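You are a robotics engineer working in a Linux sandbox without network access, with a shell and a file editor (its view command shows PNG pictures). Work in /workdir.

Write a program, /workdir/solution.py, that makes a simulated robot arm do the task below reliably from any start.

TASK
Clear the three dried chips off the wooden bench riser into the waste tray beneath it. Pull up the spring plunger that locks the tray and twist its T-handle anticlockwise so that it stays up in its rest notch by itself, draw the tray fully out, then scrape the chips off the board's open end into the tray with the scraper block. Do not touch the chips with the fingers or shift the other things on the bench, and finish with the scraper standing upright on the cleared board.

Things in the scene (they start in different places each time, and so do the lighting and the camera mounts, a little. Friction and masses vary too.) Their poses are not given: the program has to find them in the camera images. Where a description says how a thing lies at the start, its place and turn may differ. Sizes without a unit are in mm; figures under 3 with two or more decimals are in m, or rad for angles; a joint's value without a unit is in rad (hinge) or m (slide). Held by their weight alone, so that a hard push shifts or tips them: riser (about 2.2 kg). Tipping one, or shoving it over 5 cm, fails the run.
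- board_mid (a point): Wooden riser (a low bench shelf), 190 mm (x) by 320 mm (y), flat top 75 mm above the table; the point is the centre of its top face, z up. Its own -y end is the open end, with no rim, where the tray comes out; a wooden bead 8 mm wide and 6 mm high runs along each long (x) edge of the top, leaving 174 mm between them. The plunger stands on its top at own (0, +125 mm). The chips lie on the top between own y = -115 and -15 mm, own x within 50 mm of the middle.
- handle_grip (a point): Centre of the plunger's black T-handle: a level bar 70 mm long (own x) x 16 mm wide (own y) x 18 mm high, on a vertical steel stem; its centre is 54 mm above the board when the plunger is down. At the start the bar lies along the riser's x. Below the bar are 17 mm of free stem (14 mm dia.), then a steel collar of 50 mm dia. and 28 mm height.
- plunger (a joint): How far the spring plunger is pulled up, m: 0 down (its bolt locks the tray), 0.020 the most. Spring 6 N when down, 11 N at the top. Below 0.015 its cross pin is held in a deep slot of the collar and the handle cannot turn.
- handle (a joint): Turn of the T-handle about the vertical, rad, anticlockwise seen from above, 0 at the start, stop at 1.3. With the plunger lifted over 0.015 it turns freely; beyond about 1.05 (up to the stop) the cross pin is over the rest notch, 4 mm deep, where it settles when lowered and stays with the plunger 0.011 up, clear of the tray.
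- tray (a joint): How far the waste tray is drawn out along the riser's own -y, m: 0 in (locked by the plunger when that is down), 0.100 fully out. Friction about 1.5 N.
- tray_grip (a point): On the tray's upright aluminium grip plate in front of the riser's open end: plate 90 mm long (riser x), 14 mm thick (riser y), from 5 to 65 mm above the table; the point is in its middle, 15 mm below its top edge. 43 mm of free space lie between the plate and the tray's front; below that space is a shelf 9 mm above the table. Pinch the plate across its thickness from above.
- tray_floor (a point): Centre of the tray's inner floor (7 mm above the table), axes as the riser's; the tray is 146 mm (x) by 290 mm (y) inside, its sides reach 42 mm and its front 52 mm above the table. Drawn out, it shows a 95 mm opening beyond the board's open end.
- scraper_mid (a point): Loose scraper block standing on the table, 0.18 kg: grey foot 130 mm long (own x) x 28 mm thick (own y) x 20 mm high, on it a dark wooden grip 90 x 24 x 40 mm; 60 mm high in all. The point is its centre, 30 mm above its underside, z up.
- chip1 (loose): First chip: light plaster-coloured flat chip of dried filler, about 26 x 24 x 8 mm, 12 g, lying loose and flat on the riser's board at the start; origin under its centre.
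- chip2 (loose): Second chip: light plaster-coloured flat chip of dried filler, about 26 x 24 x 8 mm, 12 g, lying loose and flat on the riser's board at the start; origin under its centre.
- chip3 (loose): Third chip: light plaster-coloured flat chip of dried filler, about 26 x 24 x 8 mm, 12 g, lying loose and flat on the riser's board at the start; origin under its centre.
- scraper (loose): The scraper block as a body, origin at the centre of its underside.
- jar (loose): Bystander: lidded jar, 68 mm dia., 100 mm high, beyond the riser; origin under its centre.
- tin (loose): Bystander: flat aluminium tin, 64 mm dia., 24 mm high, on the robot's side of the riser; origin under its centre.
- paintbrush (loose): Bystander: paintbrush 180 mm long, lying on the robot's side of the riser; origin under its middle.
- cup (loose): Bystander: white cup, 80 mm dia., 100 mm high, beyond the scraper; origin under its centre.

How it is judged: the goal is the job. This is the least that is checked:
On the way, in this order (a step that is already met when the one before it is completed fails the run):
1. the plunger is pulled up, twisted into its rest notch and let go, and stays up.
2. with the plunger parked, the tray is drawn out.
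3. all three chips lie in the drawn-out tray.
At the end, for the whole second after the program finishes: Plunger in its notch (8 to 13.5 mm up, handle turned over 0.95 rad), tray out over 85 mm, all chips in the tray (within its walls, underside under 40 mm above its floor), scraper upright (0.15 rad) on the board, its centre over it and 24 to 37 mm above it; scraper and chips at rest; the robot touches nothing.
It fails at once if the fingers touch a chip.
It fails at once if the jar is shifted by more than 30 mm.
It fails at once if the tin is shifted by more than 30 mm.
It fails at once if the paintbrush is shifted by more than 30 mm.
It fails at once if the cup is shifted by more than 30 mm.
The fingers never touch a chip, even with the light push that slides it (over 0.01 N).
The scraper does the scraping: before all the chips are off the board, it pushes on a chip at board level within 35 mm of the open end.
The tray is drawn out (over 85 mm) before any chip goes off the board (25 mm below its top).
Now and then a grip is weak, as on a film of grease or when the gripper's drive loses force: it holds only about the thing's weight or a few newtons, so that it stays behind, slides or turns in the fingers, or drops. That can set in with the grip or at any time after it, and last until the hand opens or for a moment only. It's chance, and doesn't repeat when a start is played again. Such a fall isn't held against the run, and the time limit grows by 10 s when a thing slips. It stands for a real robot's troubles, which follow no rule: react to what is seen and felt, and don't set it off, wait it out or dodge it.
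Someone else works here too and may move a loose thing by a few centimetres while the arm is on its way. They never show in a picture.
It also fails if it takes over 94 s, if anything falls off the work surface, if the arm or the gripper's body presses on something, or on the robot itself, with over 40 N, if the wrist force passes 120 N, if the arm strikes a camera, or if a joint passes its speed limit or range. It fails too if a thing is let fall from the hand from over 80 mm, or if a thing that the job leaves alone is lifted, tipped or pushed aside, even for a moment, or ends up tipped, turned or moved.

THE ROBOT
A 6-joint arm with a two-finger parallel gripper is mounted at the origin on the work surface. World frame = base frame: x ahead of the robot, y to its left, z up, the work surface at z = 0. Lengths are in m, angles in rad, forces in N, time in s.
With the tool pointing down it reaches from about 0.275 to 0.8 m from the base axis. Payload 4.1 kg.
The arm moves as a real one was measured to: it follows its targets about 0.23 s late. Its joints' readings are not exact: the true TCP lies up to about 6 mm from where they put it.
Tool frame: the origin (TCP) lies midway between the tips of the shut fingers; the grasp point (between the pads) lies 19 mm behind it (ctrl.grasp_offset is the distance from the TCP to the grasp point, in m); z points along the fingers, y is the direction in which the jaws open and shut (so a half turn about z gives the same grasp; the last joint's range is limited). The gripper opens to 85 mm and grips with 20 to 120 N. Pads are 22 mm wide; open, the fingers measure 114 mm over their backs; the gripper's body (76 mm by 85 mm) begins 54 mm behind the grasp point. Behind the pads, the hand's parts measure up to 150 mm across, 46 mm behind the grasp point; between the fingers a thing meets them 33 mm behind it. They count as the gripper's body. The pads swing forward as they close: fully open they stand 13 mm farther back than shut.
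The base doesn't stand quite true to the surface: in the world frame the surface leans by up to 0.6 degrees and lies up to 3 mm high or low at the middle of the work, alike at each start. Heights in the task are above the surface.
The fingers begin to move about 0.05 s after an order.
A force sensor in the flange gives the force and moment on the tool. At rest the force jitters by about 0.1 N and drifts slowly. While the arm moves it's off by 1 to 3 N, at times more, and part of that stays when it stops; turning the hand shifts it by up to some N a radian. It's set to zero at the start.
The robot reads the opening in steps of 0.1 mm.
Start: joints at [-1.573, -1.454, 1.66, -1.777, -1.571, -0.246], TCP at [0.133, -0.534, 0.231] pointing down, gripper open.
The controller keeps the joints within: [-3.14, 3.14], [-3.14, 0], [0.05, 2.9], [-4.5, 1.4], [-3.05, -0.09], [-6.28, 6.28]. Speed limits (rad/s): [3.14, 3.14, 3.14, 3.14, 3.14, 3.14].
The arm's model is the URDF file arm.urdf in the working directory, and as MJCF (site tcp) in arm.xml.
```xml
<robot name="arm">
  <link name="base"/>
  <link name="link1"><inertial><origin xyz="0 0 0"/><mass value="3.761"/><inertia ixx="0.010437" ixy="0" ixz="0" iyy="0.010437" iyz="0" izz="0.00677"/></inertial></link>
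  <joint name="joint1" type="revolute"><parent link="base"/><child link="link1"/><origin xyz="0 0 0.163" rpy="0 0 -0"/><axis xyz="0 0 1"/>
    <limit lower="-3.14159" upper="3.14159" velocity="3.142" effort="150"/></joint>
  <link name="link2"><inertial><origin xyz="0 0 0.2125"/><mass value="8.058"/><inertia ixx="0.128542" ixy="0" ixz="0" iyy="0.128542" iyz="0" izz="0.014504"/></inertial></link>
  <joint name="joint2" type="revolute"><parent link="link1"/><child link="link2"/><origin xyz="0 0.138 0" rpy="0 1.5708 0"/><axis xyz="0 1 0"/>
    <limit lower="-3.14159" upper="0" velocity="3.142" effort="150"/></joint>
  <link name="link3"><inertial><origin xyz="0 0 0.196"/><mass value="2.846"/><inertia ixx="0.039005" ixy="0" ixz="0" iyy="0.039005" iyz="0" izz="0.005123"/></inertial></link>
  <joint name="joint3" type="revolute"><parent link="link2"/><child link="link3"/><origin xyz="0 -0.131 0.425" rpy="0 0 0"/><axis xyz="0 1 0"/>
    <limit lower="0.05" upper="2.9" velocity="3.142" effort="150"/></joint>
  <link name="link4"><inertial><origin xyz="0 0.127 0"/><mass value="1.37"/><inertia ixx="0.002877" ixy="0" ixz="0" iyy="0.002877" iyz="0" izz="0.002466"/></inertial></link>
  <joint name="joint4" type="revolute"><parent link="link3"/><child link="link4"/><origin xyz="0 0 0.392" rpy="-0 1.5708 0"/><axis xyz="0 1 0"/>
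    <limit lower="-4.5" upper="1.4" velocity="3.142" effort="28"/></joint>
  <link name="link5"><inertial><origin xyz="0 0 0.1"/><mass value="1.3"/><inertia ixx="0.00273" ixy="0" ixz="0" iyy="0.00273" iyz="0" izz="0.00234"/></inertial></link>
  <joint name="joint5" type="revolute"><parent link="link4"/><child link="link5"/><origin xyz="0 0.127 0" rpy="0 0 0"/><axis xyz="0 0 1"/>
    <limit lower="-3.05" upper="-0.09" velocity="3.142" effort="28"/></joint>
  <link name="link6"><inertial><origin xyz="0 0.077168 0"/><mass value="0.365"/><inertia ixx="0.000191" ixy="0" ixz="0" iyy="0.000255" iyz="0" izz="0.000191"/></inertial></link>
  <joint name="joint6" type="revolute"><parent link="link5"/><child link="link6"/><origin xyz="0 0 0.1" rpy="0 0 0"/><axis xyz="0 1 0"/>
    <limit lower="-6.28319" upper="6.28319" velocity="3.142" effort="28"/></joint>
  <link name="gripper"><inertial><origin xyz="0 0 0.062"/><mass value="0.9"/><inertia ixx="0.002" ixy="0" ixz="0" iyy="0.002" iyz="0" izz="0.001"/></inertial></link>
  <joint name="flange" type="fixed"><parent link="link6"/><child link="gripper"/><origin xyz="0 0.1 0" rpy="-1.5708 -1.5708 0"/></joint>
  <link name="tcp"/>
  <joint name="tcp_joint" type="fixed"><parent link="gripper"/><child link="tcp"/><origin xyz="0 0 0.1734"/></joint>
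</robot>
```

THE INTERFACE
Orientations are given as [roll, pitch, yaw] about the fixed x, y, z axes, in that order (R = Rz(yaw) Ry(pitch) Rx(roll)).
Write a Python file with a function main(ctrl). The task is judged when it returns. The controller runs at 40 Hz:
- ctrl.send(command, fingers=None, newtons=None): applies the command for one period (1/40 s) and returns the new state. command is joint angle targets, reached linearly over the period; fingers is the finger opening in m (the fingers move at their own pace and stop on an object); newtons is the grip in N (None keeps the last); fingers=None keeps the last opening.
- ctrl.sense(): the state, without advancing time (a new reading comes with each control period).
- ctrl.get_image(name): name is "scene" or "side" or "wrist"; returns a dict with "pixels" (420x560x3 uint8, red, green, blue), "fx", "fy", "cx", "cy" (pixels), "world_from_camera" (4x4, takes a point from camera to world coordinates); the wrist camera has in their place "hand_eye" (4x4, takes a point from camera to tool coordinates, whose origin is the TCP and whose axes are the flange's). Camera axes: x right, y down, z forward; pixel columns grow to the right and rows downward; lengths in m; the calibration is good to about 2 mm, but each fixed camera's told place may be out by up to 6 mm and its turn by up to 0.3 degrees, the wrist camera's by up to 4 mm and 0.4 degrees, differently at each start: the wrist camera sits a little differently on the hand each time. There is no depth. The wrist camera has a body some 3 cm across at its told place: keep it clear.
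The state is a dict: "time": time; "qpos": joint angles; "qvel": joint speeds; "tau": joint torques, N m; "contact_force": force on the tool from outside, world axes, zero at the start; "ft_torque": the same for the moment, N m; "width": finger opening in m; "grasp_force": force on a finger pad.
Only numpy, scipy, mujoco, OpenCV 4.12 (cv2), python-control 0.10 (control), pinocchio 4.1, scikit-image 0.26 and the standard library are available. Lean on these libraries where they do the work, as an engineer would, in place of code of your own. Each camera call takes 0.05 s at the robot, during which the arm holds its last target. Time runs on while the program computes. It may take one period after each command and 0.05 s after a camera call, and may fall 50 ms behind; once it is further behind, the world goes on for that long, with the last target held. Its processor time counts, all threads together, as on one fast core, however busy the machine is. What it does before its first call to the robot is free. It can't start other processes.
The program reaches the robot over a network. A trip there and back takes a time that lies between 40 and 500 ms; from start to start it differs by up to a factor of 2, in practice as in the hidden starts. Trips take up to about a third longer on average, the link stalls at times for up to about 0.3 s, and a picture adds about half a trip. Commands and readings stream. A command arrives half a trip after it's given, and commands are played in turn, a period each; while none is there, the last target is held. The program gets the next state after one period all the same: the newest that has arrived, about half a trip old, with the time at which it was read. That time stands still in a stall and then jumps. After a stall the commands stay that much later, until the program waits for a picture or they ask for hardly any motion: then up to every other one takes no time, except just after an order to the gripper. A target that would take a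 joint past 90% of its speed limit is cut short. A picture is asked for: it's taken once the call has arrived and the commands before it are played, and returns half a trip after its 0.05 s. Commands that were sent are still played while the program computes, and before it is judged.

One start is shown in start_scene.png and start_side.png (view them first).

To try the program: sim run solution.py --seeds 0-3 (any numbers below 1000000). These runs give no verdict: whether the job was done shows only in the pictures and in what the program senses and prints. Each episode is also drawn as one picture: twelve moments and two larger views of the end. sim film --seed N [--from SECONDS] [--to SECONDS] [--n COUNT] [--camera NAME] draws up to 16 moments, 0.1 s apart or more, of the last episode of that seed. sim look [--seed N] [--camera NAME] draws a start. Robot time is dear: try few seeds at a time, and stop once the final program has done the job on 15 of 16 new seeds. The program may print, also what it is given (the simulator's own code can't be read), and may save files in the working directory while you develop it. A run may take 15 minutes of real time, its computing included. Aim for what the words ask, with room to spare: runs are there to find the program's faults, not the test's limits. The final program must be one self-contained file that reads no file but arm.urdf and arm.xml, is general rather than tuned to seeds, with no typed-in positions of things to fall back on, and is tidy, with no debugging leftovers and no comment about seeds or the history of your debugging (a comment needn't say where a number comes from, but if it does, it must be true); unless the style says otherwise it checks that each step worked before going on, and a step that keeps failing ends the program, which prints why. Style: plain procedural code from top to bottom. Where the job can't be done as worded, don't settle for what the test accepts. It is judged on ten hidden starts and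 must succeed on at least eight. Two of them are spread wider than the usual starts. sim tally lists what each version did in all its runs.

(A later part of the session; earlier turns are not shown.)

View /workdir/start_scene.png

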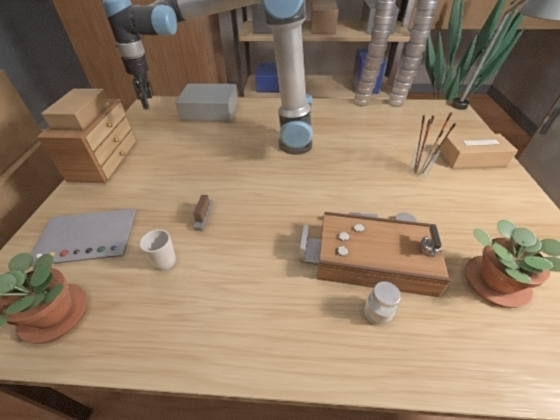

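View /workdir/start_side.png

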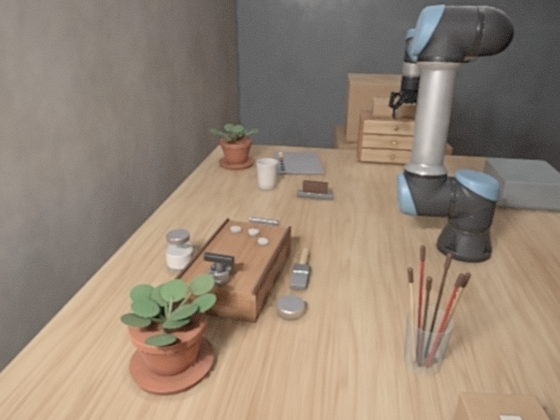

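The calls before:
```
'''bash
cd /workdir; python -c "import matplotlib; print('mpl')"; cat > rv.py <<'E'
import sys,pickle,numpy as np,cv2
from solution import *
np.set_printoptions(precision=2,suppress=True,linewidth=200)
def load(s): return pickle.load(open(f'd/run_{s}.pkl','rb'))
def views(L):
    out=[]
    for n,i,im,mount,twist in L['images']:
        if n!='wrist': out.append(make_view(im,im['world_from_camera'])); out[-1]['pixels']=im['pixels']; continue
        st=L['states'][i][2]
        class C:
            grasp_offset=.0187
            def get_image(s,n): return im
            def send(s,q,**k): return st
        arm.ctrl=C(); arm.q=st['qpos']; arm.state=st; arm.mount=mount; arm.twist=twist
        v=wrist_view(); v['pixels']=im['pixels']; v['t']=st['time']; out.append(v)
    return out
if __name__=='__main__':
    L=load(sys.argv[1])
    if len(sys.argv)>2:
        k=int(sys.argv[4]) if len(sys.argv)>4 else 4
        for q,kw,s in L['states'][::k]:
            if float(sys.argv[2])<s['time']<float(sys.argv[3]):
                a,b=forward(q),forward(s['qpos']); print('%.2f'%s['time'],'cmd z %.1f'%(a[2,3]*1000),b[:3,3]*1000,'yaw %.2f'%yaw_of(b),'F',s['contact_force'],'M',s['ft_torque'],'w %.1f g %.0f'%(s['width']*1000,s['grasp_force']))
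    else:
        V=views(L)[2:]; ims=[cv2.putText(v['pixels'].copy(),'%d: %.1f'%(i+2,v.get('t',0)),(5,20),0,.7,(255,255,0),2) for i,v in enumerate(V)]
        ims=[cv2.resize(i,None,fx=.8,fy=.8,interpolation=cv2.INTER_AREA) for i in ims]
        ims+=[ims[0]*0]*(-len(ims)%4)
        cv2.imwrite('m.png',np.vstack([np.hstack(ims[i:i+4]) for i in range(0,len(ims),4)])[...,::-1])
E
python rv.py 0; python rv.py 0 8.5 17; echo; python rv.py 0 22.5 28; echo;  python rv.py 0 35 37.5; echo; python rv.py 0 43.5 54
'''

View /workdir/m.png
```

```text
mpl
8.60 cmd z 149.9 [571.03 261.48 150.35] yaw 2.89 F [  4.21 -12.32   0.25] M [-0.44 -0.12  0.1 ] w 40.0 g 0
8.70 cmd z 145.3 [571.04 261.51 150.2 ] yaw 2.89 F [  4.2  -12.23   0.23] M [-0.44 -0.12  0.08] w 40.0 g 0
8.80 cmd z 135.8 [571.06 261.52 150.11] yaw 2.89 F [  4.26 -12.27   0.35] M [-0.44 -0.15  0.08] w 40.0 g 0
8.90 cmd z 124.4 [571.12 261.54 149.11] yaw 2.89 F [  3.97 -12.41   0.29] M [-0.44 -0.14  0.08] w 40.0 g 0
9.00 cmd z 114.5 [571.15 261.55 145.16] yaw 2.89 F [  3.76 -12.9    1.19] M [-0.45 -0.13  0.08] w 40.0 g 0
9.10 cmd z 110.1 [571.23 261.57 137.94] yaw 2.89 F [  3.71 -12.25  -0.04] M [-0.43 -0.13  0.09] w 40.0 g 0
9.20 cmd z 110.1 [571.22 261.56 128.71] yaw 2.89 F [  4.46 -12.99   0.03] M [-0.44 -0.14  0.09] w 40.0 g 0
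9.30 cmd z 110.1 [571.12 261.53 120.06] yaw 2.89 F [  4.41 -12.46  -0.68] M [-0.44 -0.15  0.09] w 40.0 g 0
9.40 cmd z 110.1 [571.09 261.52 114.74] yaw 2.89 F [  3.98 -12.23  -0.33] M [-0.43 -0.15  0.09] w 40.0 g 0
9.50 cmd z 110.1 [571.04 261.51 112.12] yaw 2.89 F [  4.24 -12.28  -0.77] M [-0.43 -0.15  0.09] w 40.0 g 0
9.60 cmd z 110.1 [571.04 261.51 110.96] yaw 2.89 F [  4.38 -12.65   0.12] M [-0.45 -0.14  0.08] w 40.0 g 0
9.70 cmd z 110.1 [571.05 261.52 110.46] yaw 2.89 F [  4.1  -12.9   -0.05] M [-0.44 -0.12  0.09] w 40.0 g 0
9.80 cmd z 110.1 [571.05 261.52 110.25] yaw 2.89 F [  4.18 -12.74  -0.19] M [-0.47 -0.13  0.09] w 40.0 g 0
9.90 cmd z 110.1 [571.05 261.52 110.16] yaw 2.89 F [  4.11 -12.75  -0.07] M [-0.44 -0.14  0.09] w 26.7 g 0
10.00 cmd z 110.1 [571.16 261.63 110.34] yaw 2.89 F [  2.45 -12.53   0.8 ] M [-0.46  0.36  0.09] w 14.8 g 68
10.10 cmd z 110.1 [571.11 261.63 110.32] yaw 2.89 F [  3.17 -12.29   2.59] M [-0.37  0.08  0.08] w 14.8 g 69
10.20 cmd z 110.1 [571.11 261.63 110.32] yaw 2.89 F [  3.25 -12.29   2.56] M [-0.37  0.1   0.08] w 14.8 g 69
10.30 cmd z 110.8 [571.11 261.63 110.31] yaw 2.89 F [  3.27 -12.27   2.69] M [-0.37  0.1   0.1 ] w 14.8 g 69
10.40 cmd z 112.9 [571.11 261.63 110.31] yaw 2.89 F [  3.24 -12.13   2.48] M [-0.37  0.1   0.1 ] w 14.8 g 69
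10.50 cmd z 116.1 [571.08 261.63 110.38] yaw 2.89 F [  4.2  -11.63   0.17] M [-0.25 -0.15  0.09] w 14.8 g 69
10.60 cmd z 119.8 [570.89 261.59 110.62] yaw 2.89 F [  6.43 -11.    -7.39] M [-0.05 -0.68  0.1 ] w 14.7 g 68
10.70 cmd z 123.4 [570.73 261.56 111.94] yaw 2.89 F [  6.81 -10.77  -7.73] M [-0.02 -0.7   0.1 ] w 14.7 g 68
10.80 cmd z 126.4 [570.69 261.57 114.43] yaw 2.89 F [  5.49 -10.8   -8.72] M [-0.01 -0.63  0.11] w 14.7 g 68
10.90 cmd z 128.1 [570.64 261.57 117.52] yaw 2.89 F [  6.1  -10.22  -9.74] M [-0.   -0.58  0.1 ] w 14.7 g 68
11.00 cmd z 128.1 [570.6  261.57 120.73] yaw 2.89 F [  6.08 -10.17 -11.56] M [ 0.01 -0.54  0.11] w 14.7 g 68
11.10 cmd z 128.1 [570.56 261.56 123.52] yaw 2.89 F [  5.2  -11.26 -11.72] M [-0.04 -0.48  0.09] w 14.7 g 68
11.20 cmd z 128.1 [570.54 261.54 125.36] yaw 2.89 F [  4.82 -10.58 -12.2 ] M [-0.08 -0.47  0.1 ] w 14.7 g 68
11.30 cmd z 128.1 [570.51 261.52 126.25] yaw 2.89 F [  4.52 -11.14 -12.05] M [-0.12 -0.44  0.08] w 14.7 g 68
11.40 cmd z 128.1 [570.49 261.51 126.66] yaw 2.89 F [  4.51 -11.08 -12.04] M [-0.12 -0.47  0.1 ] w 14.7 g 68
11.50 cmd z 128.1 [570.5  261.5  126.84] yaw 2.89 F [  4.49 -10.8  -12.68] M [-0.1  -0.46  0.08] w 14.7 g 68
11.60 cmd z 128.1 [570.48 261.5  126.91] yaw 2.89 F [  4.57 -10.85 -12.37] M [-0.1  -0.46  0.09] w 14.7 g 68
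11.70 cmd z 128.1 [570.48 261.5  126.95] yaw 2.89 F [  4.78 -10.99 -12.49] M [-0.1  -0.47  0.09] w 14.7 g 68
11.80 cmd z 128.1 [570.48 261.5  126.96] yaw 2.90 F [  5.52 -10.64 -12.11] M [-0.09 -0.48  0.08] w 14.7 g 68
11.90 cmd z 128.1 [570.48 261.5  126.97] yaw 2.91 F [  6.34 -10.9  -12.33] M [-0.08 -0.52  0.08] w 14.7 g 68
12.00 cmd z 128.1 [570.48 261.51 126.97] yaw 2.94 F [  6.   -10.84 -12.44] M [-0.08 -0.51  0.07] w 14.7 g 68
12.10 cmd z 128.1 [570.48 261.52 126.97] yaw 2.97 F [  5.74 -10.38 -12.11] M [-0.02 -0.49  0.08] w 14.7 g 68
12.20 cmd z 128.1 [570.48 261.52 126.97] yaw 2.99 F [  5.99 -10.03 -11.8 ] M [ 0.   -0.5   0.07] w 14.7 g 68
12.30 cmd z 128.1 [570.48 261.53 126.97] yaw 3.00 F [  5.25  -9.33 -12.1 ] M [ 0.01 -0.45  0.08] w 14.7 g 68
12.40 cmd z 128.1 [570.48 261.53 126.97] yaw 3.00 F [  5.1   -9.34 -11.58] M [-0.01 -0.47  0.07] w 14.7 g 68
12.50 cmd z 128.1 [570.48 261.53 126.97] yaw 3.00 F [  5.81  -9.41 -11.52] M [-0.01 -0.47  0.07] w 14.7 g 68
12.60 cmd z 128.1 [570.48 261.53 126.97] yaw 3.00 F [  6.03  -9.4  -11.59] M [ 0.01 -0.48  0.07] w 14.7 g 68
12.70 cmd z 128.1 [570.48 261.53 126.97] yaw 3.01 F [  5.85  -9.26 -11.76] M [ 0.02 -0.47  0.08] w 14.7 g 68
12.80 cmd z 128.1 [570.48 261.53 126.97] yaw 3.01 F [  5.9   -9.   -11.63] M [ 0.04 -0.49  0.07] w 14.7 g 68
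12.90 cmd z 128.1 [570.48 261.54 126.97] yaw 3.02 F [  5.87  -9.47 -11.65] M [ 0.   -0.5   0.08] w 14.7 g 68
13.00 cmd z 128.1 [570.48 261.54 126.97] yaw 3.04 F [  6.44  -9.9  -11.51] M [ 0.02 -0.48  0.09] w 14.7 g 68
13.10 cmd z 128.1 [570.48 261.55 126.97] yaw 3.08 F [  6.47  -8.4  -12.12] M [ 0.09 -0.48  0.07] w 14.7 g 68
13.20 cmd z 128.1 [570.47 261.57 126.97] yaw -3.13 F [  6.14  -8.76 -11.2 ] M [ 0.12 -0.47  0.07] w 14.7 g 68
13.30 cmd z 128.1 [570.46 261.59 126.97] yaw -3.05 F [  6.78  -8.52 -12.38] M [ 0.19 -0.42  0.04] w 14.7 g 68
13.40 cmd z 128.1 [570.45 261.61 126.96] yaw -2.95 F [  5.94  -6.65 -11.82] M [ 0.31 -0.36  0.03] w 14.7 g 68
13.50 cmd z 128.1 [570.43 261.64 126.96] yaw -2.84 F [  6.2   -5.32 -11.58] M [ 0.42 -0.36  0.03] w 14.7 g 68
13.60 cmd z 128.1 [570.4  261.66 126.95] yaw -2.73 F [  6.55  -5.07 -12.13] M [ 0.46 -0.32  0.03] w 14.7 g 68
13.70 cmd z 128.1 [570.38 261.69 126.93] yaw -2.61 F [  6.32  -4.19 -11.9 ] M [ 0.56 -0.23  0.02] w 14.7 g 68
13.80 cmd z 128.1 [570.35 261.71 126.92] yaw -2.51 F [  5.63  -3.8  -10.72] M [ 0.64 -0.17  0.01] w 14.7 g 68
13.90 cmd z 128.1 [570.33 261.72 126.91] yaw -2.41 F [  4.6   -2.19 -11.33] M [ 0.66 -0.1  -0.01] w 14.7 g 68
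14.00 cmd z 128.1 [570.33 261.71 126.91] yaw -2.33 F [  5.74  -0.98 -10.95] M [ 0.67 -0.13  0.01] w 14.7 g 68
14.10 cmd z 128.1 [570.33 261.71 126.91] yaw -2.28 F [  4.95  -1.1  -10.73] M [ 0.66 -0.1   0.02] w 14.7 g 68
14.20 cmd z 128.1 [570.33 261.7  126.9 ] yaw -2.24 F [  5.19  -1.17 -11.58] M [ 0.67 -0.09  0.  ] w 14.7 g 68
14.30 cmd z 128.1 [570.32 261.7  126.9 ] yaw -2.22 F [  4.95  -0.9  -11.51] M [ 0.67 -0.06  0.  ] w 14.7 g 68
14.40 cmd z 128.1 [570.32 261.71 126.9 ] yaw -2.21 F [  5.24  -1.52 -11.72] M [ 0.68 -0.09 -0.01] w 14.7 g 68
14.50 cmd z 128.1 [570.32 261.71 126.9 ] yaw -2.21 F [  5.    -1.09 -11.46] M [ 0.65 -0.07 -0.  ] w 14.7 g 68
14.60 cmd z 127.8 [570.32 261.71 126.9 ] yaw -2.21 F [  5.01  -1.13 -11.47] M [ 0.66 -0.05  0.03] w 14.7 g 68
14.70 cmd z 126.0 [570.32 261.71 126.9 ] yaw -2.21 F [  5.05  -1.53 -11.51] M [ 0.67 -0.06  0.  ] w 14.7 g 68
14.80 cmd z 123.3 [570.33 261.71 126.87] yaw -2.21 F [  4.84  -1.5  -11.73] M [ 0.66 -0.06  0.01] w 14.7 g 68
14.90 cmd z 121.2 [570.35 261.72 126.39] yaw -2.21 F [  5.01  -1.5  -11.42] M [ 0.66 -0.1   0.01] w 14.7 g 68
15.00 cmd z 121.1 [570.39 261.74 125.06] yaw -2.21 F [  5.05  -0.77 -11.24] M [ 0.78 -0.16  0.  ] w 14.7 g 68
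15.10 cmd z 121.1 [570.4  261.76 123.15] yaw -2.21 F [ 5.2  -0.11 -9.85] M [ 0.79 -0.18  0.03] w 14.7 g 68
15.20 cmd z 121.1 [570.4  261.77 121.59] yaw -2.21 F [ 4.96 -1.05 -9.69] M [ 0.76 -0.18  0.  ] w 14.7 g 68
15.30 cmd z 121.1 [570.48 261.81 121.03] yaw -2.21 F [ 2.91 -1.45 -3.6 ] M [0.63 0.55 0.01] w 14.7 g 69
15.40 cmd z 121.1 [570.52 261.83 120.93] yaw -2.21 F [ 1.5  -1.84 -1.21] M [0.51 0.9  0.01] w 14.7 g 70
15.50 cmd z 121.1 [570.54 261.83 120.89] yaw -2.21 F [ 1.14 -2.24 -0.32] M [0.45 1.05 0.  ] w 14.7 g 70
15.60 cmd z 121.1 [570.95 261.6  121.04] yaw -2.21 F [ 5.23 -4.58  0.47] M [-0.16 -0.17  0.01] w 24.3 g 0
15.70 cmd z 121.1 [571.05 261.53 121.11] yaw -2.21 F [ 5.33 -3.86  0.27] M [-0.15 -0.18  0.03] w 38.9 g 0
15.80 cmd z 127.3 [571.05 261.52 121.1 ] yaw -2.21 F [ 5.39 -3.8  -0.05] M [-0.15 -0.17  0.01] w 40.0 g 0
15.90 cmd z 144.1 [571.05 261.52 121.11] yaw -2.21 F [ 5.56 -3.86 -0.09] M [-0.16 -0.18  0.02] w 40.0 g 0
16.00 cmd z 166.3 [570.96 261.5  122.17] yaw -2.21 F [ 5.26 -3.58 -0.29] M [-0.14 -0.16  0.01] w 40.0 g 0
16.10 cmd z 187.1 [570.92 261.48 128.16] yaw -2.21 F [ 5.44 -3.46 -1.18] M [-0.14 -0.15  0.01] w 40.0 g 0
16.20 cmd z 200.0 [571.13 261.53 140.96] yaw -2.21 F [ 4.85 -4.34 -1.48] M [-0.15 -0.15  0.01] w 40.0 g 0
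16.30 cmd z 200.0 [571.47 261.61 158.55] yaw -2.21 F [ 5.24 -4.71 -0.88] M [-0.14 -0.15  0.02] w 40.0 g 0
16.40 cmd z 200.0 [571.71 261.67 176.47] yaw -2.21 F [ 3.87 -4.48  0.57] M [-0.13 -0.16  0.02] w 40.0 g 0
16.50 cmd z 200.0 [571.64 261.66 188.88] yaw -2.21 F [ 5.49 -3.2   0.34] M [-0.12 -0.18  0.  ] w 40.0 g 0
16.60 cmd z 200.0 [571.38 261.6  195.06] yaw -2.21 F [ 4.81 -3.44  0.23] M [-0.12 -0.15  0.02] w 40.0 g 0
16.70 cmd z 200.0 [571.21 261.56 197.86] yaw -2.21 F [ 4.3  -3.03 -0.39] M [-0.1  -0.14  0.02] w 40.0 g 0
16.80 cmd z 200.0 [571.12 261.54 199.08] yaw -2.21 F [ 5.05 -3.32 -0.68] M [-0.12 -0.15  0.01] w 40.0 g 0
16.90 cmd z 199.9 [571.08 261.53 199.61] yaw -2.21 F [ 5.46 -3.45 -0.51] M [-0.13 -0.17  0.04] w 40.0 g 0

22.56 cmd z 67.9 [487.   -62.13  88.97] yaw 2.89 F [  4.39 -12.17   0.22] M [-0.4  -0.15  0.09] w 36.0 g 0
22.66 cmd z 55.3 [487.07 -62.16  86.29] yaw 2.89 F [  3.88 -12.29   0.54] M [-0.42 -0.12  0.1 ] w 36.0 g 0
22.76 cmd z 43.9 [487.14 -62.19  80.23] yaw 2.89 F [  3.87 -11.67   1.38] M [-0.41 -0.15  0.1 ] w 36.0 g 0
22.86 cmd z 36.0 [487.21 -62.22  71.13] yaw 2.89 F [  5.04 -11.27  -0.02] M [-0.42 -0.12  0.08] w 36.0 g 0
22.96 cmd z 34.4 [487.21 -62.23  60.34] yaw 2.89 F [  3.56 -12.1   -0.36] M [-0.44 -0.14  0.11] w 36.0 g 0
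23.06 cmd z 34.4 [487.15 -62.21  49.9 ] yaw 2.89 F [  3.52 -12.87   0.56] M [-0.43 -0.13  0.08] w 36.0 g 0
23.16 cmd z 34.4 [486.99 -62.15  42.05] yaw 2.89 F [  3.64 -11.41  -0.75] M [-0.41 -0.13  0.08] w 36.0 g 0
23.26 cmd z 34.4 [486.97 -62.14  37.91] yaw 2.89 F [  3.56 -11.59   0.16] M [-0.42 -0.09  0.08] w 36.0 g 0
23.36 cmd z 34.4 [486.93 -62.12  35.92] yaw 2.89 F [  4.3  -11.73  -0.09] M [-0.38 -0.14  0.12] w 36.0 g 0
23.46 cmd z 34.4 [486.93 -62.12  35.06] yaw 2.89 F [  4.21 -11.79   0.37] M [-0.4  -0.15  0.1 ] w 36.0 g 0
23.56 cmd z 34.4 [486.94 -62.12  34.69] yaw 2.89 F [  4.48 -11.86   0.23] M [-0.42 -0.12  0.09] w 36.0 g 0
23.66 cmd z 34.4 [486.94 -62.12  34.53] yaw 2.89 F [  4.18 -12.16   0.01] M [-0.42 -0.15  0.08] w 36.0 g 0
23.76 cmd z 34.4 [486.94 -62.12  34.46] yaw 2.89 F [  4.34 -12.23   0.03] M [-0.41 -0.14  0.1 ] w 22.7 g 0
23.86 cmd z 34.4 [486.99 -62.15  34.53] yaw 2.89 F [  3.16 -11.04   2.71] M [-0.32  0.21 -0.06] w 13.3 g 43
23.96 cmd z 34.4 [486.99 -62.14  34.53] yaw 2.89 F [  3.53 -11.03   2.83] M [-0.38  0.21 -0.05] w 13.3 g 43
24.06 cmd z 34.4 [486.98 -62.14  34.54] yaw 2.89 F [  3.19 -11.33   2.75] M [-0.37  0.22 -0.05] w 13.3 g 43
24.16 cmd z 34.4 [486.98 -62.14  34.53] yaw 2.89 F [  3.16 -11.29   3.1 ] M [-0.38  0.22 -0.06] w 13.3 g 43
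24.26 cmd z 34.4 [486.98 -62.15  34.54] yaw 2.89 F [  3.31 -11.19   2.61] M [-0.35  0.2  -0.06] w 13.3 g 43
24.36 cmd z 34.4 [486.97 -62.23  34.54] yaw 2.89 F [  3.54 -10.17   2.83] M [-0.15  0.13 -0.07] w 13.3 g 43
24.46 cmd z 34.4 [486.8  -62.89  34.54] yaw 2.89 F [  3.02 -10.47   2.92] M [-0.13  0.15 -0.08] w 13.3 g 43
24.56 cmd z 34.4 [486.4  -64.48  34.54] yaw 2.89 F [ 3.21 -9.08  3.49] M [-0.08  0.13 -0.08] w 13.3 g 43
24.66 cmd z 34.4 [485.71 -67.23  34.55] yaw 2.89 F [ 3.24 -8.75  3.69] M [-0.03  0.11 -0.1 ] w 13.3 g 43
24.76 cmd z 34.4 [484.69 -71.26  34.57] yaw 2.89 F [ 2.64 -9.16  2.83] M [ 0.01  0.06 -0.08] w 13.3 g 43
24.86 cmd z 34.4 [483.36 -76.58  34.59] yaw 2.89 F [ 4.53 -9.42  3.4 ] M [ 0.01 -0.01 -0.09] w 13.3 g 43
24.96 cmd z 34.4 [481.72 -83.09  34.61] yaw 2.89 F [ 4.15 -9.2   3.5 ] M [ 0.03 -0.07 -0.08] w 13.3 g 43
25.06 cmd z 34.4 [479.84 -90.6   34.64] yaw 2.89 F [ 4.8  -9.69  3.88] M [ 0.03 -0.15 -0.07] w 13.3 g 43
25.16 cmd z 34.4 [477.77 -98.85  34.68] yaw 2.89 F [  4.91 -10.28   4.47] M [ 0.04 -0.26 -0.08] w 13.3 g 43
25.26 cmd z 34.4 [ 475.58 -107.56   34.72] yaw 2.89 F [  5.9  -10.85   4.51] M [ 0.01 -0.4  -0.07] w 13.3 g 43
25.36 cmd z 34.4 [ 473.36 -116.39   34.75] yaw 2.89 F [  6.29 -10.24   4.36] M [-0.05 -0.58 -0.08] w 13.3 g 43
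25.46 cmd z 34.4 [ 471.2  -125.01   34.79] yaw 2.89 F [  6.71 -10.13   3.71] M [-0.08 -0.78 -0.07] w 13.3 g 43
25.56 cmd z 34.4 [ 469.16 -133.1    34.83] yaw 2.89 F [  8.2  -10.9    3.58] M [-0.17 -1.   -0.07] w 13.3 g 43
25.66 cmd z 34.4 [ 467.3  -140.37   34.87] yaw 2.89 F [  8.22 -10.38   4.29] M [-0.16 -1.06 -0.09] w 13.3 g 43
25.76 cmd z 34.4 [ 465.68 -146.58   34.89] yaw 2.89 F [  8.31 -10.67   5.97] M [-0.17 -1.05 -0.09] w 13.3 g 44
25.86 cmd z 34.4 [ 464.37 -151.56   34.91] yaw 2.89 F [  8.   -10.76   5.01] M [-0.2  -1.01 -0.11] w 13.3 g 44
25.96 cmd z 34.4 [ 463.4  -155.25   34.92] yaw 2.89 F [  8.63 -11.99   5.77] M [-0.23 -1.04 -0.1 ] w 13.3 g 44
26.06 cmd z 34.4 [ 462.78 -157.57   34.94] yaw 2.89 F [  7.98 -11.66   6.53] M [-0.11 -0.99 -0.11] w 13.3 g 44
26.16 cmd z 34.6 [ 462.5  -158.08   34.87] yaw 2.89 F [ 7.91 -3.7   8.97] M [ 1.68 -0.82 -0.14] w 13.3 g 44
26.26 cmd z 34.9 [ 462.35 -158.55   34.88] yaw 2.89 F [ 7.47 -3.45  9.06] M [ 1.68 -0.8  -0.15] w 13.3 g 44
26.36 cmd z 34.9 [ 462.31 -158.71   34.89] yaw 2.89 F [ 6.94 -4.04  8.65] M [ 1.55 -0.68 -0.14] w 13.3 g 44
26.46 cmd z 34.9 [ 462.41 -158.53   34.97] yaw 2.89 F [ 4.69 -9.14  5.84] M [ 0.3  -0.16 -0.14] w 13.3 g 44
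26.56 cmd z 34.9 [ 462.46 -158.46   35.01] yaw 2.89 F [  3.36 -12.38   3.71] M [-0.61  0.18 -0.14] w 13.3 g 43
26.66 cmd z 34.9 [ 462.49 -158.37   35.02] yaw 2.89 F [  2.71 -13.33   3.52] M [-0.78  0.33 -0.1 ] w 13.3 g 43
26.76 cmd z 34.9 [ 462.51 -158.04   34.87] yaw 2.89 F [  4.11 -12.79  -0.42] M [-0.43 -0.13  0.09] w 23.0 g 0
26.86 cmd z 36.3 [ 462.54 -157.96   34.86] yaw 2.89 F [  4.02 -12.67  -0.16] M [-0.43 -0.14  0.08] w 31.9 g 0
26.92 cmd z 47.7 [ 462.55 -157.94   34.86] yaw 2.89 F [  4.14 -12.72  -0.22] M [-0.43 -0.13  0.1 ] w 32.0 g 0
26.92 cmd z 67.2 [ 462.55 -157.94   34.86] yaw 2.89 F [  4.14 -12.72  -0.22] M [-0.43 -0.13  0.1 ] w 32.0 g 0
27.16 cmd z 89.2 [ 462.57 -157.92   36.31] yaw 2.89 F [  4.37 -12.65  -0.22] M [-0.42 -0.13  0.08] w 32.0 g 0
27.26 cmd z 107.6 [ 462.59 -157.94   37.31] yaw 2.89 F [  4.85 -11.87  -0.82] M [-0.42 -0.14  0.09] w 32.0 g 0
27.36 cmd z 114.9 [ 462.43 -157.85   40.28] yaw 2.89 F [  4.09 -12.31  -1.65] M [-0.43 -0.13  0.09] w 32.0 g 0
27.46 cmd z 114.9 [ 462.51 -157.91   49.73] yaw 2.89 F [  3.58 -11.87  -0.59] M [-0.41 -0.1   0.08] w 32.0 g 0
27.56 cmd z 114.9 [ 462.83 -158.11   65.21] yaw 2.89 F [  4.09 -12.04  -0.89] M [-0.42 -0.14  0.08] w 32.0 g 0
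27.66 cmd z 114.9 [ 463.14 -158.32   83.22] yaw 2.89 F [  4.3  -11.51   0.17] M [-0.41 -0.15  0.08] w 32.0 g 0
27.76 cmd z 114.9 [ 463.26 -158.39   98.63] yaw 2.89 F [  3.86 -11.84   0.81] M [-0.42 -0.12  0.09] w 32.0 g 0
27.86 cmd z 114.9 [ 463.05 -158.23  107.43] yaw 2.89 F [  3.96 -11.87   0.5 ] M [-0.4  -0.12  0.1 ] w 32.0 g 0
27.96 cmd z 114.9 [ 462.81 -158.08  111.6 ] yaw 2.89 F [  3.82 -12.41  -0.11] M [-0.43 -0.1   0.07] w 32.0 g 0

35.10 cmd z 69.7 [ 523.36 -374.01   70.08] yaw -3.02 F [ 6.21 -9.53 -0.1 ] M [-0.32 -0.2   0.07] w 42.0 g 0
35.20 cmd z 65.5 [ 523.38 -374.01   69.94] yaw -3.02 F [ 5.72 -9.4  -0.36] M [-0.32 -0.19  0.07] w 42.0 g 0
35.30 cmd z 56.7 [ 523.39 -374.02   69.86] yaw -3.02 F [ 5.56 -9.5  -0.14] M [-0.33 -0.19  0.07] w 42.0 g 0
35.40 cmd z 45.4 [ 523.44 -374.07   68.98] yaw -3.02 F [ 5.83 -9.94 -0.15] M [-0.34 -0.19  0.06] w 42.0 g 0
35.50 cmd z 34.5 [ 523.5  -374.11   65.43] yaw -3.02 F [  5.5  -10.14   1.18] M [-0.34 -0.17  0.07] w 42.0 g 0
35.60 cmd z 26.5 [ 523.52 -374.14   58.56] yaw -3.02 F [ 5.25 -9.63  0.27] M [-0.33 -0.17  0.07] w 42.0 g 0
35.70 cmd z 24.8 [ 523.52 -374.15   49.36] yaw -3.02 F [ 4.74 -9.5   0.33] M [-0.32 -0.16  0.06] w 42.0 g 0
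35.80 cmd z 24.8 [ 523.49 -374.12   39.78] yaw -3.02 F [ 5.25 -9.59 -0.27] M [-0.35 -0.14  0.07] w 42.0 g 0
35.90 cmd z 24.8 [ 523.41 -374.05   32.24] yaw -3.02 F [ 5.66 -9.82  0.57] M [-0.35 -0.18  0.04] w 42.0 g 0
36.00 cmd z 24.8 [ 523.36 -373.99   28.14] yaw -3.02 F [ 5.79 -9.57  1.09] M [-0.34 -0.19  0.06] w 42.0 g 0
36.10 cmd z 24.8 [ 523.37 -374.     26.27] yaw -3.02 F [ 5.97 -9.61  0.89] M [-0.32 -0.21  0.08] w 42.0 g 0
36.20 cmd z 24.8 [ 523.38 -374.01   25.45] yaw -3.02 F [ 6.19 -9.67  0.79] M [-0.32 -0.21  0.08] w 42.0 g 0
36.30 cmd z 24.8 [ 523.39 -374.01   25.1 ] yaw -3.02 F [ 6.23 -9.16  0.31] M [-0.31 -0.19  0.06] w 42.0 g 0
36.40 cmd z 24.8 [ 523.39 -374.02   24.96] yaw -3.02 F [ 6.24 -9.29  0.12] M [-0.33 -0.2   0.05] w 36.1 g 0
36.50 cmd z 24.8 [ 523.47 -374.13   25.06] yaw -3.02 F [  6.39 -10.09   0.98] M [-0.45 -0.26  0.06] w 23.3 g 59
36.60 cmd z 24.8 [ 523.47 -374.12   25.05] yaw -3.02 F [ 5.82 -9.25  2.22] M [-0.3  -0.13  0.07] w 23.3 g 59
36.70 cmd z 27.0 [ 523.47 -374.11   25.04] yaw -3.02 F [ 5.64 -9.35  2.51] M [-0.28 -0.12  0.07] w 23.3 g 59
36.80 cmd z 32.1 [ 523.47 -374.12   25.05] yaw -3.02 F [ 5.7  -9.24  2.29] M [-0.3  -0.14  0.07] w 23.3 g 59
36.90 cmd z 37.5 [ 523.33 -373.95   25.19] yaw -3.02 F [ 5.99 -9.26 -1.99] M [-0.33 -0.19  0.07] w 23.3 g 59
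37.00 cmd z 39.8 [ 523.25 -373.86   26.97] yaw -3.02 F [ 6.14 -9.46 -2.19] M [-0.32 -0.19  0.06] w 23.3 g 59
37.10 cmd z 39.8 [ 523.27 -373.89   30.65] yaw -3.02 F [  5.88 -10.13  -1.55] M [-0.33 -0.18  0.05] w 23.3 g 59
37.20 cmd z 39.8 [ 523.34 -373.95   34.76] yaw -3.02 F [  5.94 -11.07  -1.46] M [-0.37 -0.2   0.07] w 23.3 g 59
37.30 cmd z 39.8 [ 523.35 -373.97   37.4 ] yaw -3.02 F [  5.64 -10.33  -1.86] M [-0.35 -0.16  0.08] w 23.3 g 59
37.40 cmd z 39.8 [ 523.33 -373.94   38.66] yaw -3.02 F [  6.02 -10.14  -1.71] M [-0.35 -0.2   0.07] w 23.3 g 59

43.57 cmd z 101.8 [546.25 159.7  111.27] yaw 2.89 F [  4.38 -12.08  -1.83] M [-0.43 -0.13  0.1 ] w 23.3 g 59
43.67 cmd z 101.8 [546.18 159.7  107.13] yaw 2.89 F [  4.39 -12.36  -1.61] M [-0.44 -0.11  0.09] w 23.3 g 59
43.77 cmd z 101.8 [546.14 159.69 104.22] yaw 2.89 F [  3.77 -11.99  -1.47] M [-0.42 -0.12  0.08] w 23.3 g 59
43.87 cmd z 101.8 [546.14 159.69 102.77] yaw 2.89 F [  4.01 -12.38  -1.83] M [-0.44 -0.11  0.1 ] w 23.3 g 59
43.88 cmd z 101.8 [546.14 159.69 102.69] yaw 2.89 F [  4.5  -12.32  -2.01] M [-0.43 -0.14  0.1 ] w 23.3 g 59
44.07 cmd z 101.8 [546.16 159.7  101.82] yaw 2.89 F [  4.56 -12.66  -1.96] M [-0.44 -0.13  0.09] w 23.3 g 59
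44.17 cmd z 101.6 [546.16 159.7  101.7 ] yaw 2.89 F [  4.77 -12.44  -2.  ] M [-0.44 -0.14  0.09] w 23.3 g 59
44.27 cmd z 101.0 [546.17 159.7  101.65] yaw 2.89 F [  4.4  -12.47  -2.02] M [-0.44 -0.13  0.11] w 23.3 g 59
44.37 cmd z 100.4 [546.16 159.7  101.6 ] yaw 2.89 F [  4.37 -12.51  -2.15] M [-0.45 -0.13  0.11] w 23.3 g 59
44.47 cmd z 99.8 [546.18 159.7  101.39] yaw 2.89 F [  4.36 -12.45  -2.14] M [-0.45 -0.13  0.09] w 23.3 g 59
44.57 cmd z 99.2 [546.18 159.7  100.98] yaw 2.89 F [  4.23 -12.27  -2.02] M [-0.44 -0.12  0.1 ] w 23.3 g 59
44.67 cmd z 98.6 [546.18 159.7  100.46] yaw 2.89 F [  4.35 -12.28  -1.65] M [-0.45 -0.1   0.1 ] w 23.3 g 59
44.77 cmd z 98.0 [546.19 159.7   99.89] yaw 2.89 F [  4.06 -12.14  -1.95] M [-0.45 -0.13  0.09] w 23.3 g 59
44.87 cmd z 97.4 [546.19 159.7   99.3 ] yaw 2.89 F [  4.17 -12.52  -1.99] M [-0.45 -0.12  0.11] w 23.3 g 59
44.97 cmd z 96.7 [546.2 159.7  98.7] yaw 2.89 F [  4.6  -12.37  -2.54] M [-0.45 -0.15  0.09] w 23.3 g 59
45.07 cmd z 96.1 [546.2  159.7   98.09] yaw 2.89 F [  4.53 -12.55  -2.06] M [-0.46 -0.14  0.09] w 23.3 g 59
45.17 cmd z 95.5 [546.2  159.7   97.48] yaw 2.89 F [  4.25 -12.91  -2.33] M [-0.46 -0.14  0.09] w 23.3 g 59
45.27 cmd z 95.9 [546.35 159.71  97.16] yaw 2.89 F [  1.63 -12.42   6.04] M [-0.56  0.62  0.07] w 23.3 g 60
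45.37 cmd z 97.2 [546.56 159.74  97.05] yaw 2.89 F [ -0.53 -12.62  13.12] M [-0.64  1.3   0.04] w 23.3 g 61
45.47 cmd z 97.2 [546.72 159.76  97.01] yaw 2.89 F [ -1.75 -12.9   16.66] M [-0.73  1.65  0.04] w 23.3 g 61
45.57 cmd z 97.2 [546.65 159.75  97.12] yaw 2.89 F [  3.   -12.82   7.19] M [-0.52  0.33  0.07] w 23.3 g 60
45.67 cmd z 97.2 [546.6  159.73  97.19] yaw 2.89 F [  5.39 -12.2    2.23] M [-0.39 -0.35  0.1 ] w 23.3 g 59
45.77 cmd z 97.2 [546.5  159.71  97.22] yaw 2.89 F [  4.96 -12.15   1.19] M [-0.41 -0.29  0.07] w 23.3 g 59
45.87 cmd z 97.7 [546.42 159.7   97.23] yaw 2.89 F [  5.07 -12.26   0.53] M [-0.42 -0.27  0.08] w 23.3 g 59
45.97 cmd z 98.6 [546.38 159.71  97.23] yaw 2.89 F [  4.88 -12.26   0.28] M [-0.42 -0.23  0.1 ] w 23.3 g 59
46.07 cmd z 98.7 [546.29 159.7   97.27] yaw 2.89 F [  4.35 -12.18  -1.54] M [-0.44 -0.17  0.11] w 23.3 g 59
46.17 cmd z 98.7 [546.16 159.7   97.54] yaw 2.89 F [  4.12 -12.37  -1.77] M [-0.44 -0.11  0.09] w 23.3 g 59
46.27 cmd z 98.7 [546.18 159.7   98.02] yaw 2.89 F [  4.15 -12.49  -1.83] M [-0.45 -0.12  0.08] w 23.3 g 59
46.37 cmd z 98.7 [546.19 159.7   98.29] yaw 2.89 F [  4.13 -12.19  -1.99] M [-0.43 -0.11  0.1 ] w 23.3 g 59
46.47 cmd z 98.7 [546.18 159.7   98.42] yaw 2.89 F [  4.37 -12.35  -2.29] M [-0.43 -0.12  0.08] w 23.3 g 59
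46.57 cmd z 98.7 [546.17 159.68  98.47] yaw 2.89 F [  3.84 -12.24  -1.79] M [-0.43 -0.12  0.08] w 23.3 g 59
46.67 cmd z 98.7 [546.14 159.52  98.5 ] yaw 2.89 F [  3.91 -12.29  -1.91] M [-0.44 -0.12  0.11] w 23.3 g 59
46.77 cmd z 98.7 [546.02 159.11  98.51] yaw 2.89 F [  4.02 -12.33  -1.96] M [-0.42 -0.14  0.09] w 23.3 g 59
46.87 cmd z 98.7 [545.8  158.23  98.52] yaw 2.89 F [  4.63 -11.65  -2.14] M [-0.39 -0.15  0.09] w 23.3 g 59
46.97 cmd z 98.7 [545.43 156.75  98.52] yaw 2.89 F [  4.15 -11.43  -2.23] M [-0.41 -0.13  0.09] w 23.3 g 59
47.07 cmd z 98.7 [544.87 154.6   98.52] yaw 2.89 F [  3.79 -11.52  -2.16] M [-0.38 -0.13  0.08] w 23.3 g 59
47.17 cmd z 98.7 [544.12 151.71  98.52] yaw 2.89 F [  4.23 -11.38  -1.2 ] M [-0.41 -0.14  0.07] w 23.3 g 59
47.27 cmd z 98.7 [543.18 148.02  98.53] yaw 2.89 F [  3.88 -11.28  -1.69] M [-0.39 -0.12  0.09] w 23.3 g 59
47.37 cmd z 98.7 [542.   143.54  98.51] yaw 2.89 F [  4.84 -12.18  -1.72] M [-0.42 -0.14  0.09] w 23.3 g 59
47.47 cmd z 98.7 [540.67 138.27  98.54] yaw 2.89 F [  3.88 -12.14  -2.4 ] M [-0.42 -0.12  0.09] w 23.3 g 59
47.57 cmd z 98.7 [539.12 132.27  98.54] yaw 2.89 F [  4.46 -11.19  -2.25] M [-0.38 -0.12  0.1 ] w 23.3 g 59
47.67 cmd z 98.7 [537.4  125.57  98.55] yaw 2.89 F [  4.31 -12.23  -1.83] M [-0.41 -0.14  0.09] w 23.3 g 59
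47.77 cmd z 98.7 [535.52 118.26  98.55] yaw 2.89 F [  4.27 -11.54  -2.51] M [-0.4  -0.11  0.07] w 23.3 g 59
47.87 cmd z 98.7 [533.49 110.42  98.55] yaw 2.89 F [  5.61 -11.26  -1.92] M [-0.4  -0.15  0.1 ] w 23.3 g 59
47.97 cmd z 98.7 [531.36 102.14  98.56] yaw 2.89 F [  5.15 -11.19  -1.91] M [-0.39 -0.14  0.09] w 23.3 g 59
48.07 cmd z 98.7 [529.14  93.54  98.56] yaw 2.89 F [  4.43 -11.85  -2.41] M [-0.39 -0.16  0.08] w 23.3 g 59
48.17 cmd z 98.7 [526.85  84.74  98.56] yaw 2.89 F [  4.54 -12.57  -2.81] M [-0.42 -0.14  0.11] w 23.3 g 59
48.27 cmd z 98.7 [524.55  75.84  98.56] yaw 2.89 F [  3.99 -11.62  -1.31] M [-0.41 -0.14  0.08] w 23.3 g 59
48.37 cmd z 98.7 [522.24  66.98  98.56] yaw 2.89 F [  4.59 -11.43  -2.06] M [-0.37 -0.13  0.1 ] w 23.3 g 59
48.47 cmd z 98.7 [519.98  58.27  98.57] yaw 2.89 F [  5.48 -11.2   -1.87] M [-0.39 -0.16  0.1 ] w 23.3 g 59
48.57 cmd z 98.7 [517.77  49.83  98.56] yaw 2.89 F [  3.38 -11.67  -1.3 ] M [-0.4  -0.13  0.09] w 23.3 g 59
48.67 cmd z 98.7 [515.67  41.77  98.56] yaw 2.89 F [  4.65 -11.63  -1.47] M [-0.37 -0.15  0.09] w 23.3 g 59
48.77 cmd z 98.7 [513.68  34.19  98.56] yaw 2.89 F [  4.73 -12.    -2.68] M [-0.38 -0.14  0.09] w 23.3 g 59
48.87 cmd z 98.7 [511.87  27.18  98.58] yaw 2.89 F [  4.69 -12.    -1.53] M [-0.37 -0.13  0.09] w 23.3 g 59
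48.97 cmd z 98.7 [510.19  20.83  98.56] yaw 2.89 F [  4.71 -12.06  -2.07] M [-0.37 -0.12  0.09] w 23.3 g 59
49.07 cmd z 98.7 [508.7   15.21  98.56] yaw 2.89 F [  4.95 -12.95  -1.17] M [-0.4  -0.17  0.1 ] w 23.3 g 59
49.17 cmd z 98.7 [507.42  10.35  98.56] yaw 2.89 F [  3.18 -11.18  -1.32] M [-0.37 -0.11  0.06] w 23.3 g 59
49.27 cmd z 98.7 [506.34   6.25  98.55] yaw 2.89 F [  3.98 -11.44  -2.2 ] M [-0.43 -0.12  0.07] w 23.3 g 59
49.37 cmd z 98.7 [505.47   2.96  98.54] yaw 2.89 F [  4.56 -11.68  -1.56] M [-0.42 -0.13  0.09] w 23.3 g 60
49.47 cmd z 98.7 [504.8    0.45  98.54] yaw 2.89 F [  4.61 -12.14  -2.25] M [-0.44 -0.13  0.1 ] w 23.3 g 60
49.57 cmd z 98.7 [504.32  -1.34  98.55] yaw 2.89 F [  4.25 -12.12  -2.07] M [-0.42 -0.13  0.1 ] w 23.3 g 60
49.67 cmd z 98.7 [504.01  -2.47  98.54] yaw 2.89 F [  4.71 -12.12  -2.63] M [-0.43 -0.15  0.1 ] w 23.3 g 60
49.77 cmd z 98.7 [503.86  -3.05  98.54] yaw 2.89 F [  4.22 -12.32  -1.89] M [-0.44 -0.14  0.11] w 23.3 g 60
49.87 cmd z 98.7 [503.78  -3.31  98.54] yaw 2.89 F [  4.58 -12.    -1.97] M [-0.42 -0.15  0.08] w 23.3 g 60
49.97 cmd z 98.7 [503.77  -3.33  98.54] yaw 2.89 F [  4.52 -12.33  -2.15] M [-0.43 -0.14  0.11] w 23.3 g 60
50.07 cmd z 98.7 [504.04  -2.37  98.54] yaw 2.89 F [  4.83 -12.04  -2.43] M [-0.47 -0.13  0.1 ] w 23.3 g 60
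50.17 cmd z 98.7 [505.     1.17  98.54] yaw 2.89 F [  4.18 -11.97  -2.56] M [-0.5  -0.12  0.09] w 23.3 g 60
50.27 cmd z 98.7 [506.94   8.41  98.54] yaw 2.89 F [  4.48 -12.62  -1.84] M [-0.51 -0.09  0.09] w 23.3 g 60
50.37 cmd z 98.7 [510.02  19.69  98.5 ] yaw 2.89 F [  4.5  -12.72  -2.1 ] M [-0.5  -0.12  0.07] w 23.3 g 60
50.47 cmd z 98.7 [514.12  34.74  98.58] yaw 2.89 F [  3.19 -12.71  -2.35] M [-0.51 -0.09  0.08] w 23.3 g 60
50.57 cmd z 98.7 [518.99  52.75  98.61] yaw 2.89 F [  4.66 -12.18  -1.96] M [-0.46 -0.12  0.1 ] w 23.3 g 60
50.67 cmd z 98.7 [524.29  72.55  98.65] yaw 2.89 F [  3.78 -10.06  -1.17] M [-0.42 -0.14  0.1 ] w 23.3 g 60
50.73 cmd z 98.7 [527.86  86.06  98.66] yaw 2.89 F [  4.52 -11.15  -1.03] M [-0.42 -0.14  0.09] w 23.3 g 60
50.87 cmd z 98.7 [534.55 111.9   98.66] yaw 2.89 F [  3.4  -10.02  -1.36] M [-0.36 -0.14  0.09] w 23.3 g 60
50.97 cmd z 98.7 [538.26 127.03  98.62] yaw 2.89 F [  4.4  -10.96  -2.02] M [-0.29 -0.17  0.1 ] w 23.3 g 60
51.07 cmd z 98.7 [540.47 136.5   98.56] yaw 2.89 F [  3.73 -12.14  -1.96] M [-0.43 -0.12  0.09] w 23.3 g 60
51.17 cmd z 98.7 [542.63 145.1   98.6 ] yaw 2.89 F [  4.11 -11.84  -2.09] M [-0.39 -0.13  0.09] w 23.3 g 60
51.27 cmd z 98.7 [544.37 152.17  98.55] yaw 2.89 F [  4.5  -11.12  -1.47] M [-0.33 -0.15  0.1 ] w 23.3 g 60
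51.37 cmd z 98.7 [545.33 156.24  98.52] yaw 2.89 F [  5.05 -12.03  -2.35] M [-0.36 -0.17  0.11] w 23.3 g 60
51.47 cmd z 98.7 [545.81 158.18  98.52] yaw 2.89 F [  4.44 -11.59  -1.94] M [-0.39 -0.13  0.08] w 23.3 g 60
51.57 cmd z 98.7 [546.01 159.05  98.51] yaw 2.89 F [  4.56 -11.49  -2.  ] M [-0.42 -0.14  0.09] w 23.3 g 60
51.67 cmd z 98.5 [546.1  159.42  98.51] yaw 2.89 F [  4.64 -11.78  -1.93] M [-0.41 -0.14  0.09] w 23.3 g 60
51.77 cmd z 97.9 [546.14 159.58  98.51] yaw 2.89 F [  4.58 -12.22  -1.76] M [-0.43 -0.16  0.1 ] w 23.3 g 60
51.87 cmd z 97.3 [546.17 159.65  98.49] yaw 2.89 F [  4.78 -12.25  -1.98] M [-0.44 -0.14  0.11] w 23.3 g 60
51.97 cmd z 96.7 [546.18 159.68  98.27] yaw 2.89 F [  4.54 -12.21  -2.21] M [-0.43 -0.15  0.09] w 23.3 g 60
52.07 cmd z 96.1 [546.18 159.7   97.85] yaw 2.89 F [  4.6  -12.32  -2.25] M [-0.43 -0.11  0.09] w 23.3 g 60
52.17 cmd z 95.5 [546.18 159.7   97.32] yaw 2.89 F [  4.44 -12.64  -2.58] M [-0.45 -0.13  0.11] w 23.3 g 60
52.27 cmd z 95.8 [546.38 159.72  97.15] yaw 2.89 F [  1.14 -12.73   7.07] M [-0.58  0.77  0.05] w 23.3 g 61
52.37 cmd z 97.2 [546.59 159.74  97.06] yaw 2.89 F [ -1.15 -12.78  14.08] M [-0.67  1.46  0.05] w 23.3 g 62
52.47 cmd z 97.2 [546.74 159.76  97.02] yaw 2.89 F [ -1.94 -13.06  17.62] M [-0.74  1.77  0.06] w 23.3 g 63
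52.57 cmd z 97.2 [546.68 159.74  97.13] yaw 2.89 F [  2.9  -12.84   7.24] M [-0.54  0.44  0.07] w 23.3 g 61
52.67 cmd z 97.2 [546.63 159.73  97.2 ] yaw 2.89 F [  5.66 -12.44   2.01] M [-0.42 -0.33  0.09] w 23.3 g 61
52.77 cmd z 97.2 [546.56 159.71  97.24] yaw 2.89 F [  5.47 -12.47   0.56] M [-0.41 -0.31  0.08] w 23.3 g 60
52.87 cmd z 97.2 [546.48 159.71  97.25] yaw 2.89 F [  5.4  -12.48   0.01] M [-0.43 -0.28  0.09] w 23.3 g 60
52.97 cmd z 97.2 [546.38 159.71  97.21] yaw 2.89 F [  4.28 -12.61  -0.95] M [-0.43 -0.18  0.1 ] w 25.8 g 0
53.07 cmd z 97.2 [546.33 159.71  97.17] yaw 2.89 F [  4.68 -12.41  -0.59] M [-0.42 -0.14  0.08] w 39.3 g 0
53.17 cmd z 103.4 [546.33 159.71  97.17] yaw 2.89 F [  4.61 -12.6   -0.69] M [-0.43 -0.15  0.1 ] w 40.0 g 0
53.27 cmd z 120.4 [546.33 159.71  97.19] yaw 2.89 F [  4.53 -12.58  -0.62] M [-0.43 -0.16  0.1 ] w 40.0 g 0
53.37 cmd z 142.9 [546.23 159.7   98.28] yaw 2.89 F [  3.89 -11.98  -1.53] M [-0.42 -0.12  0.1 ] w 40.0 g 0
53.47 cmd z 164.0 [546.2  159.69 104.35] yaw 2.89 F [  3.48 -11.93   0.2 ] M [-0.42 -0.11  0.08] w 40.0 g 0
53.57 cmd z 177.2 [546.43 159.7  117.26] yaw 2.89 F [  4.28 -12.44  -1.63] M [-0.44 -0.14  0.09] w 40.0 g 0
53.67 cmd z 177.2 [546.81 159.73 135.03] yaw 2.89 F [  5.05 -11.69  -0.45] M [-0.44 -0.14  0.11] w 40.0 g 0
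53.77 cmd z 177.2 [547.07 159.75 153.16] yaw 2.89 F [  3.37 -11.72   0.8 ] M [-0.42 -0.11  0.07] w 40.0 g 0
53.87 cmd z 177.2 [547.   159.75 165.77] yaw 2.89 F [  4.   -12.66   0.37] M [-0.45 -0.13  0.09] w 40.0 g 0
53.97 cmd z 177.2 [546.71 159.73 172.09] yaw 2.89 F [  4.78 -12.3   -0.41] M [-0.45 -0.13  0.1 ] w 40.0 g 0
```

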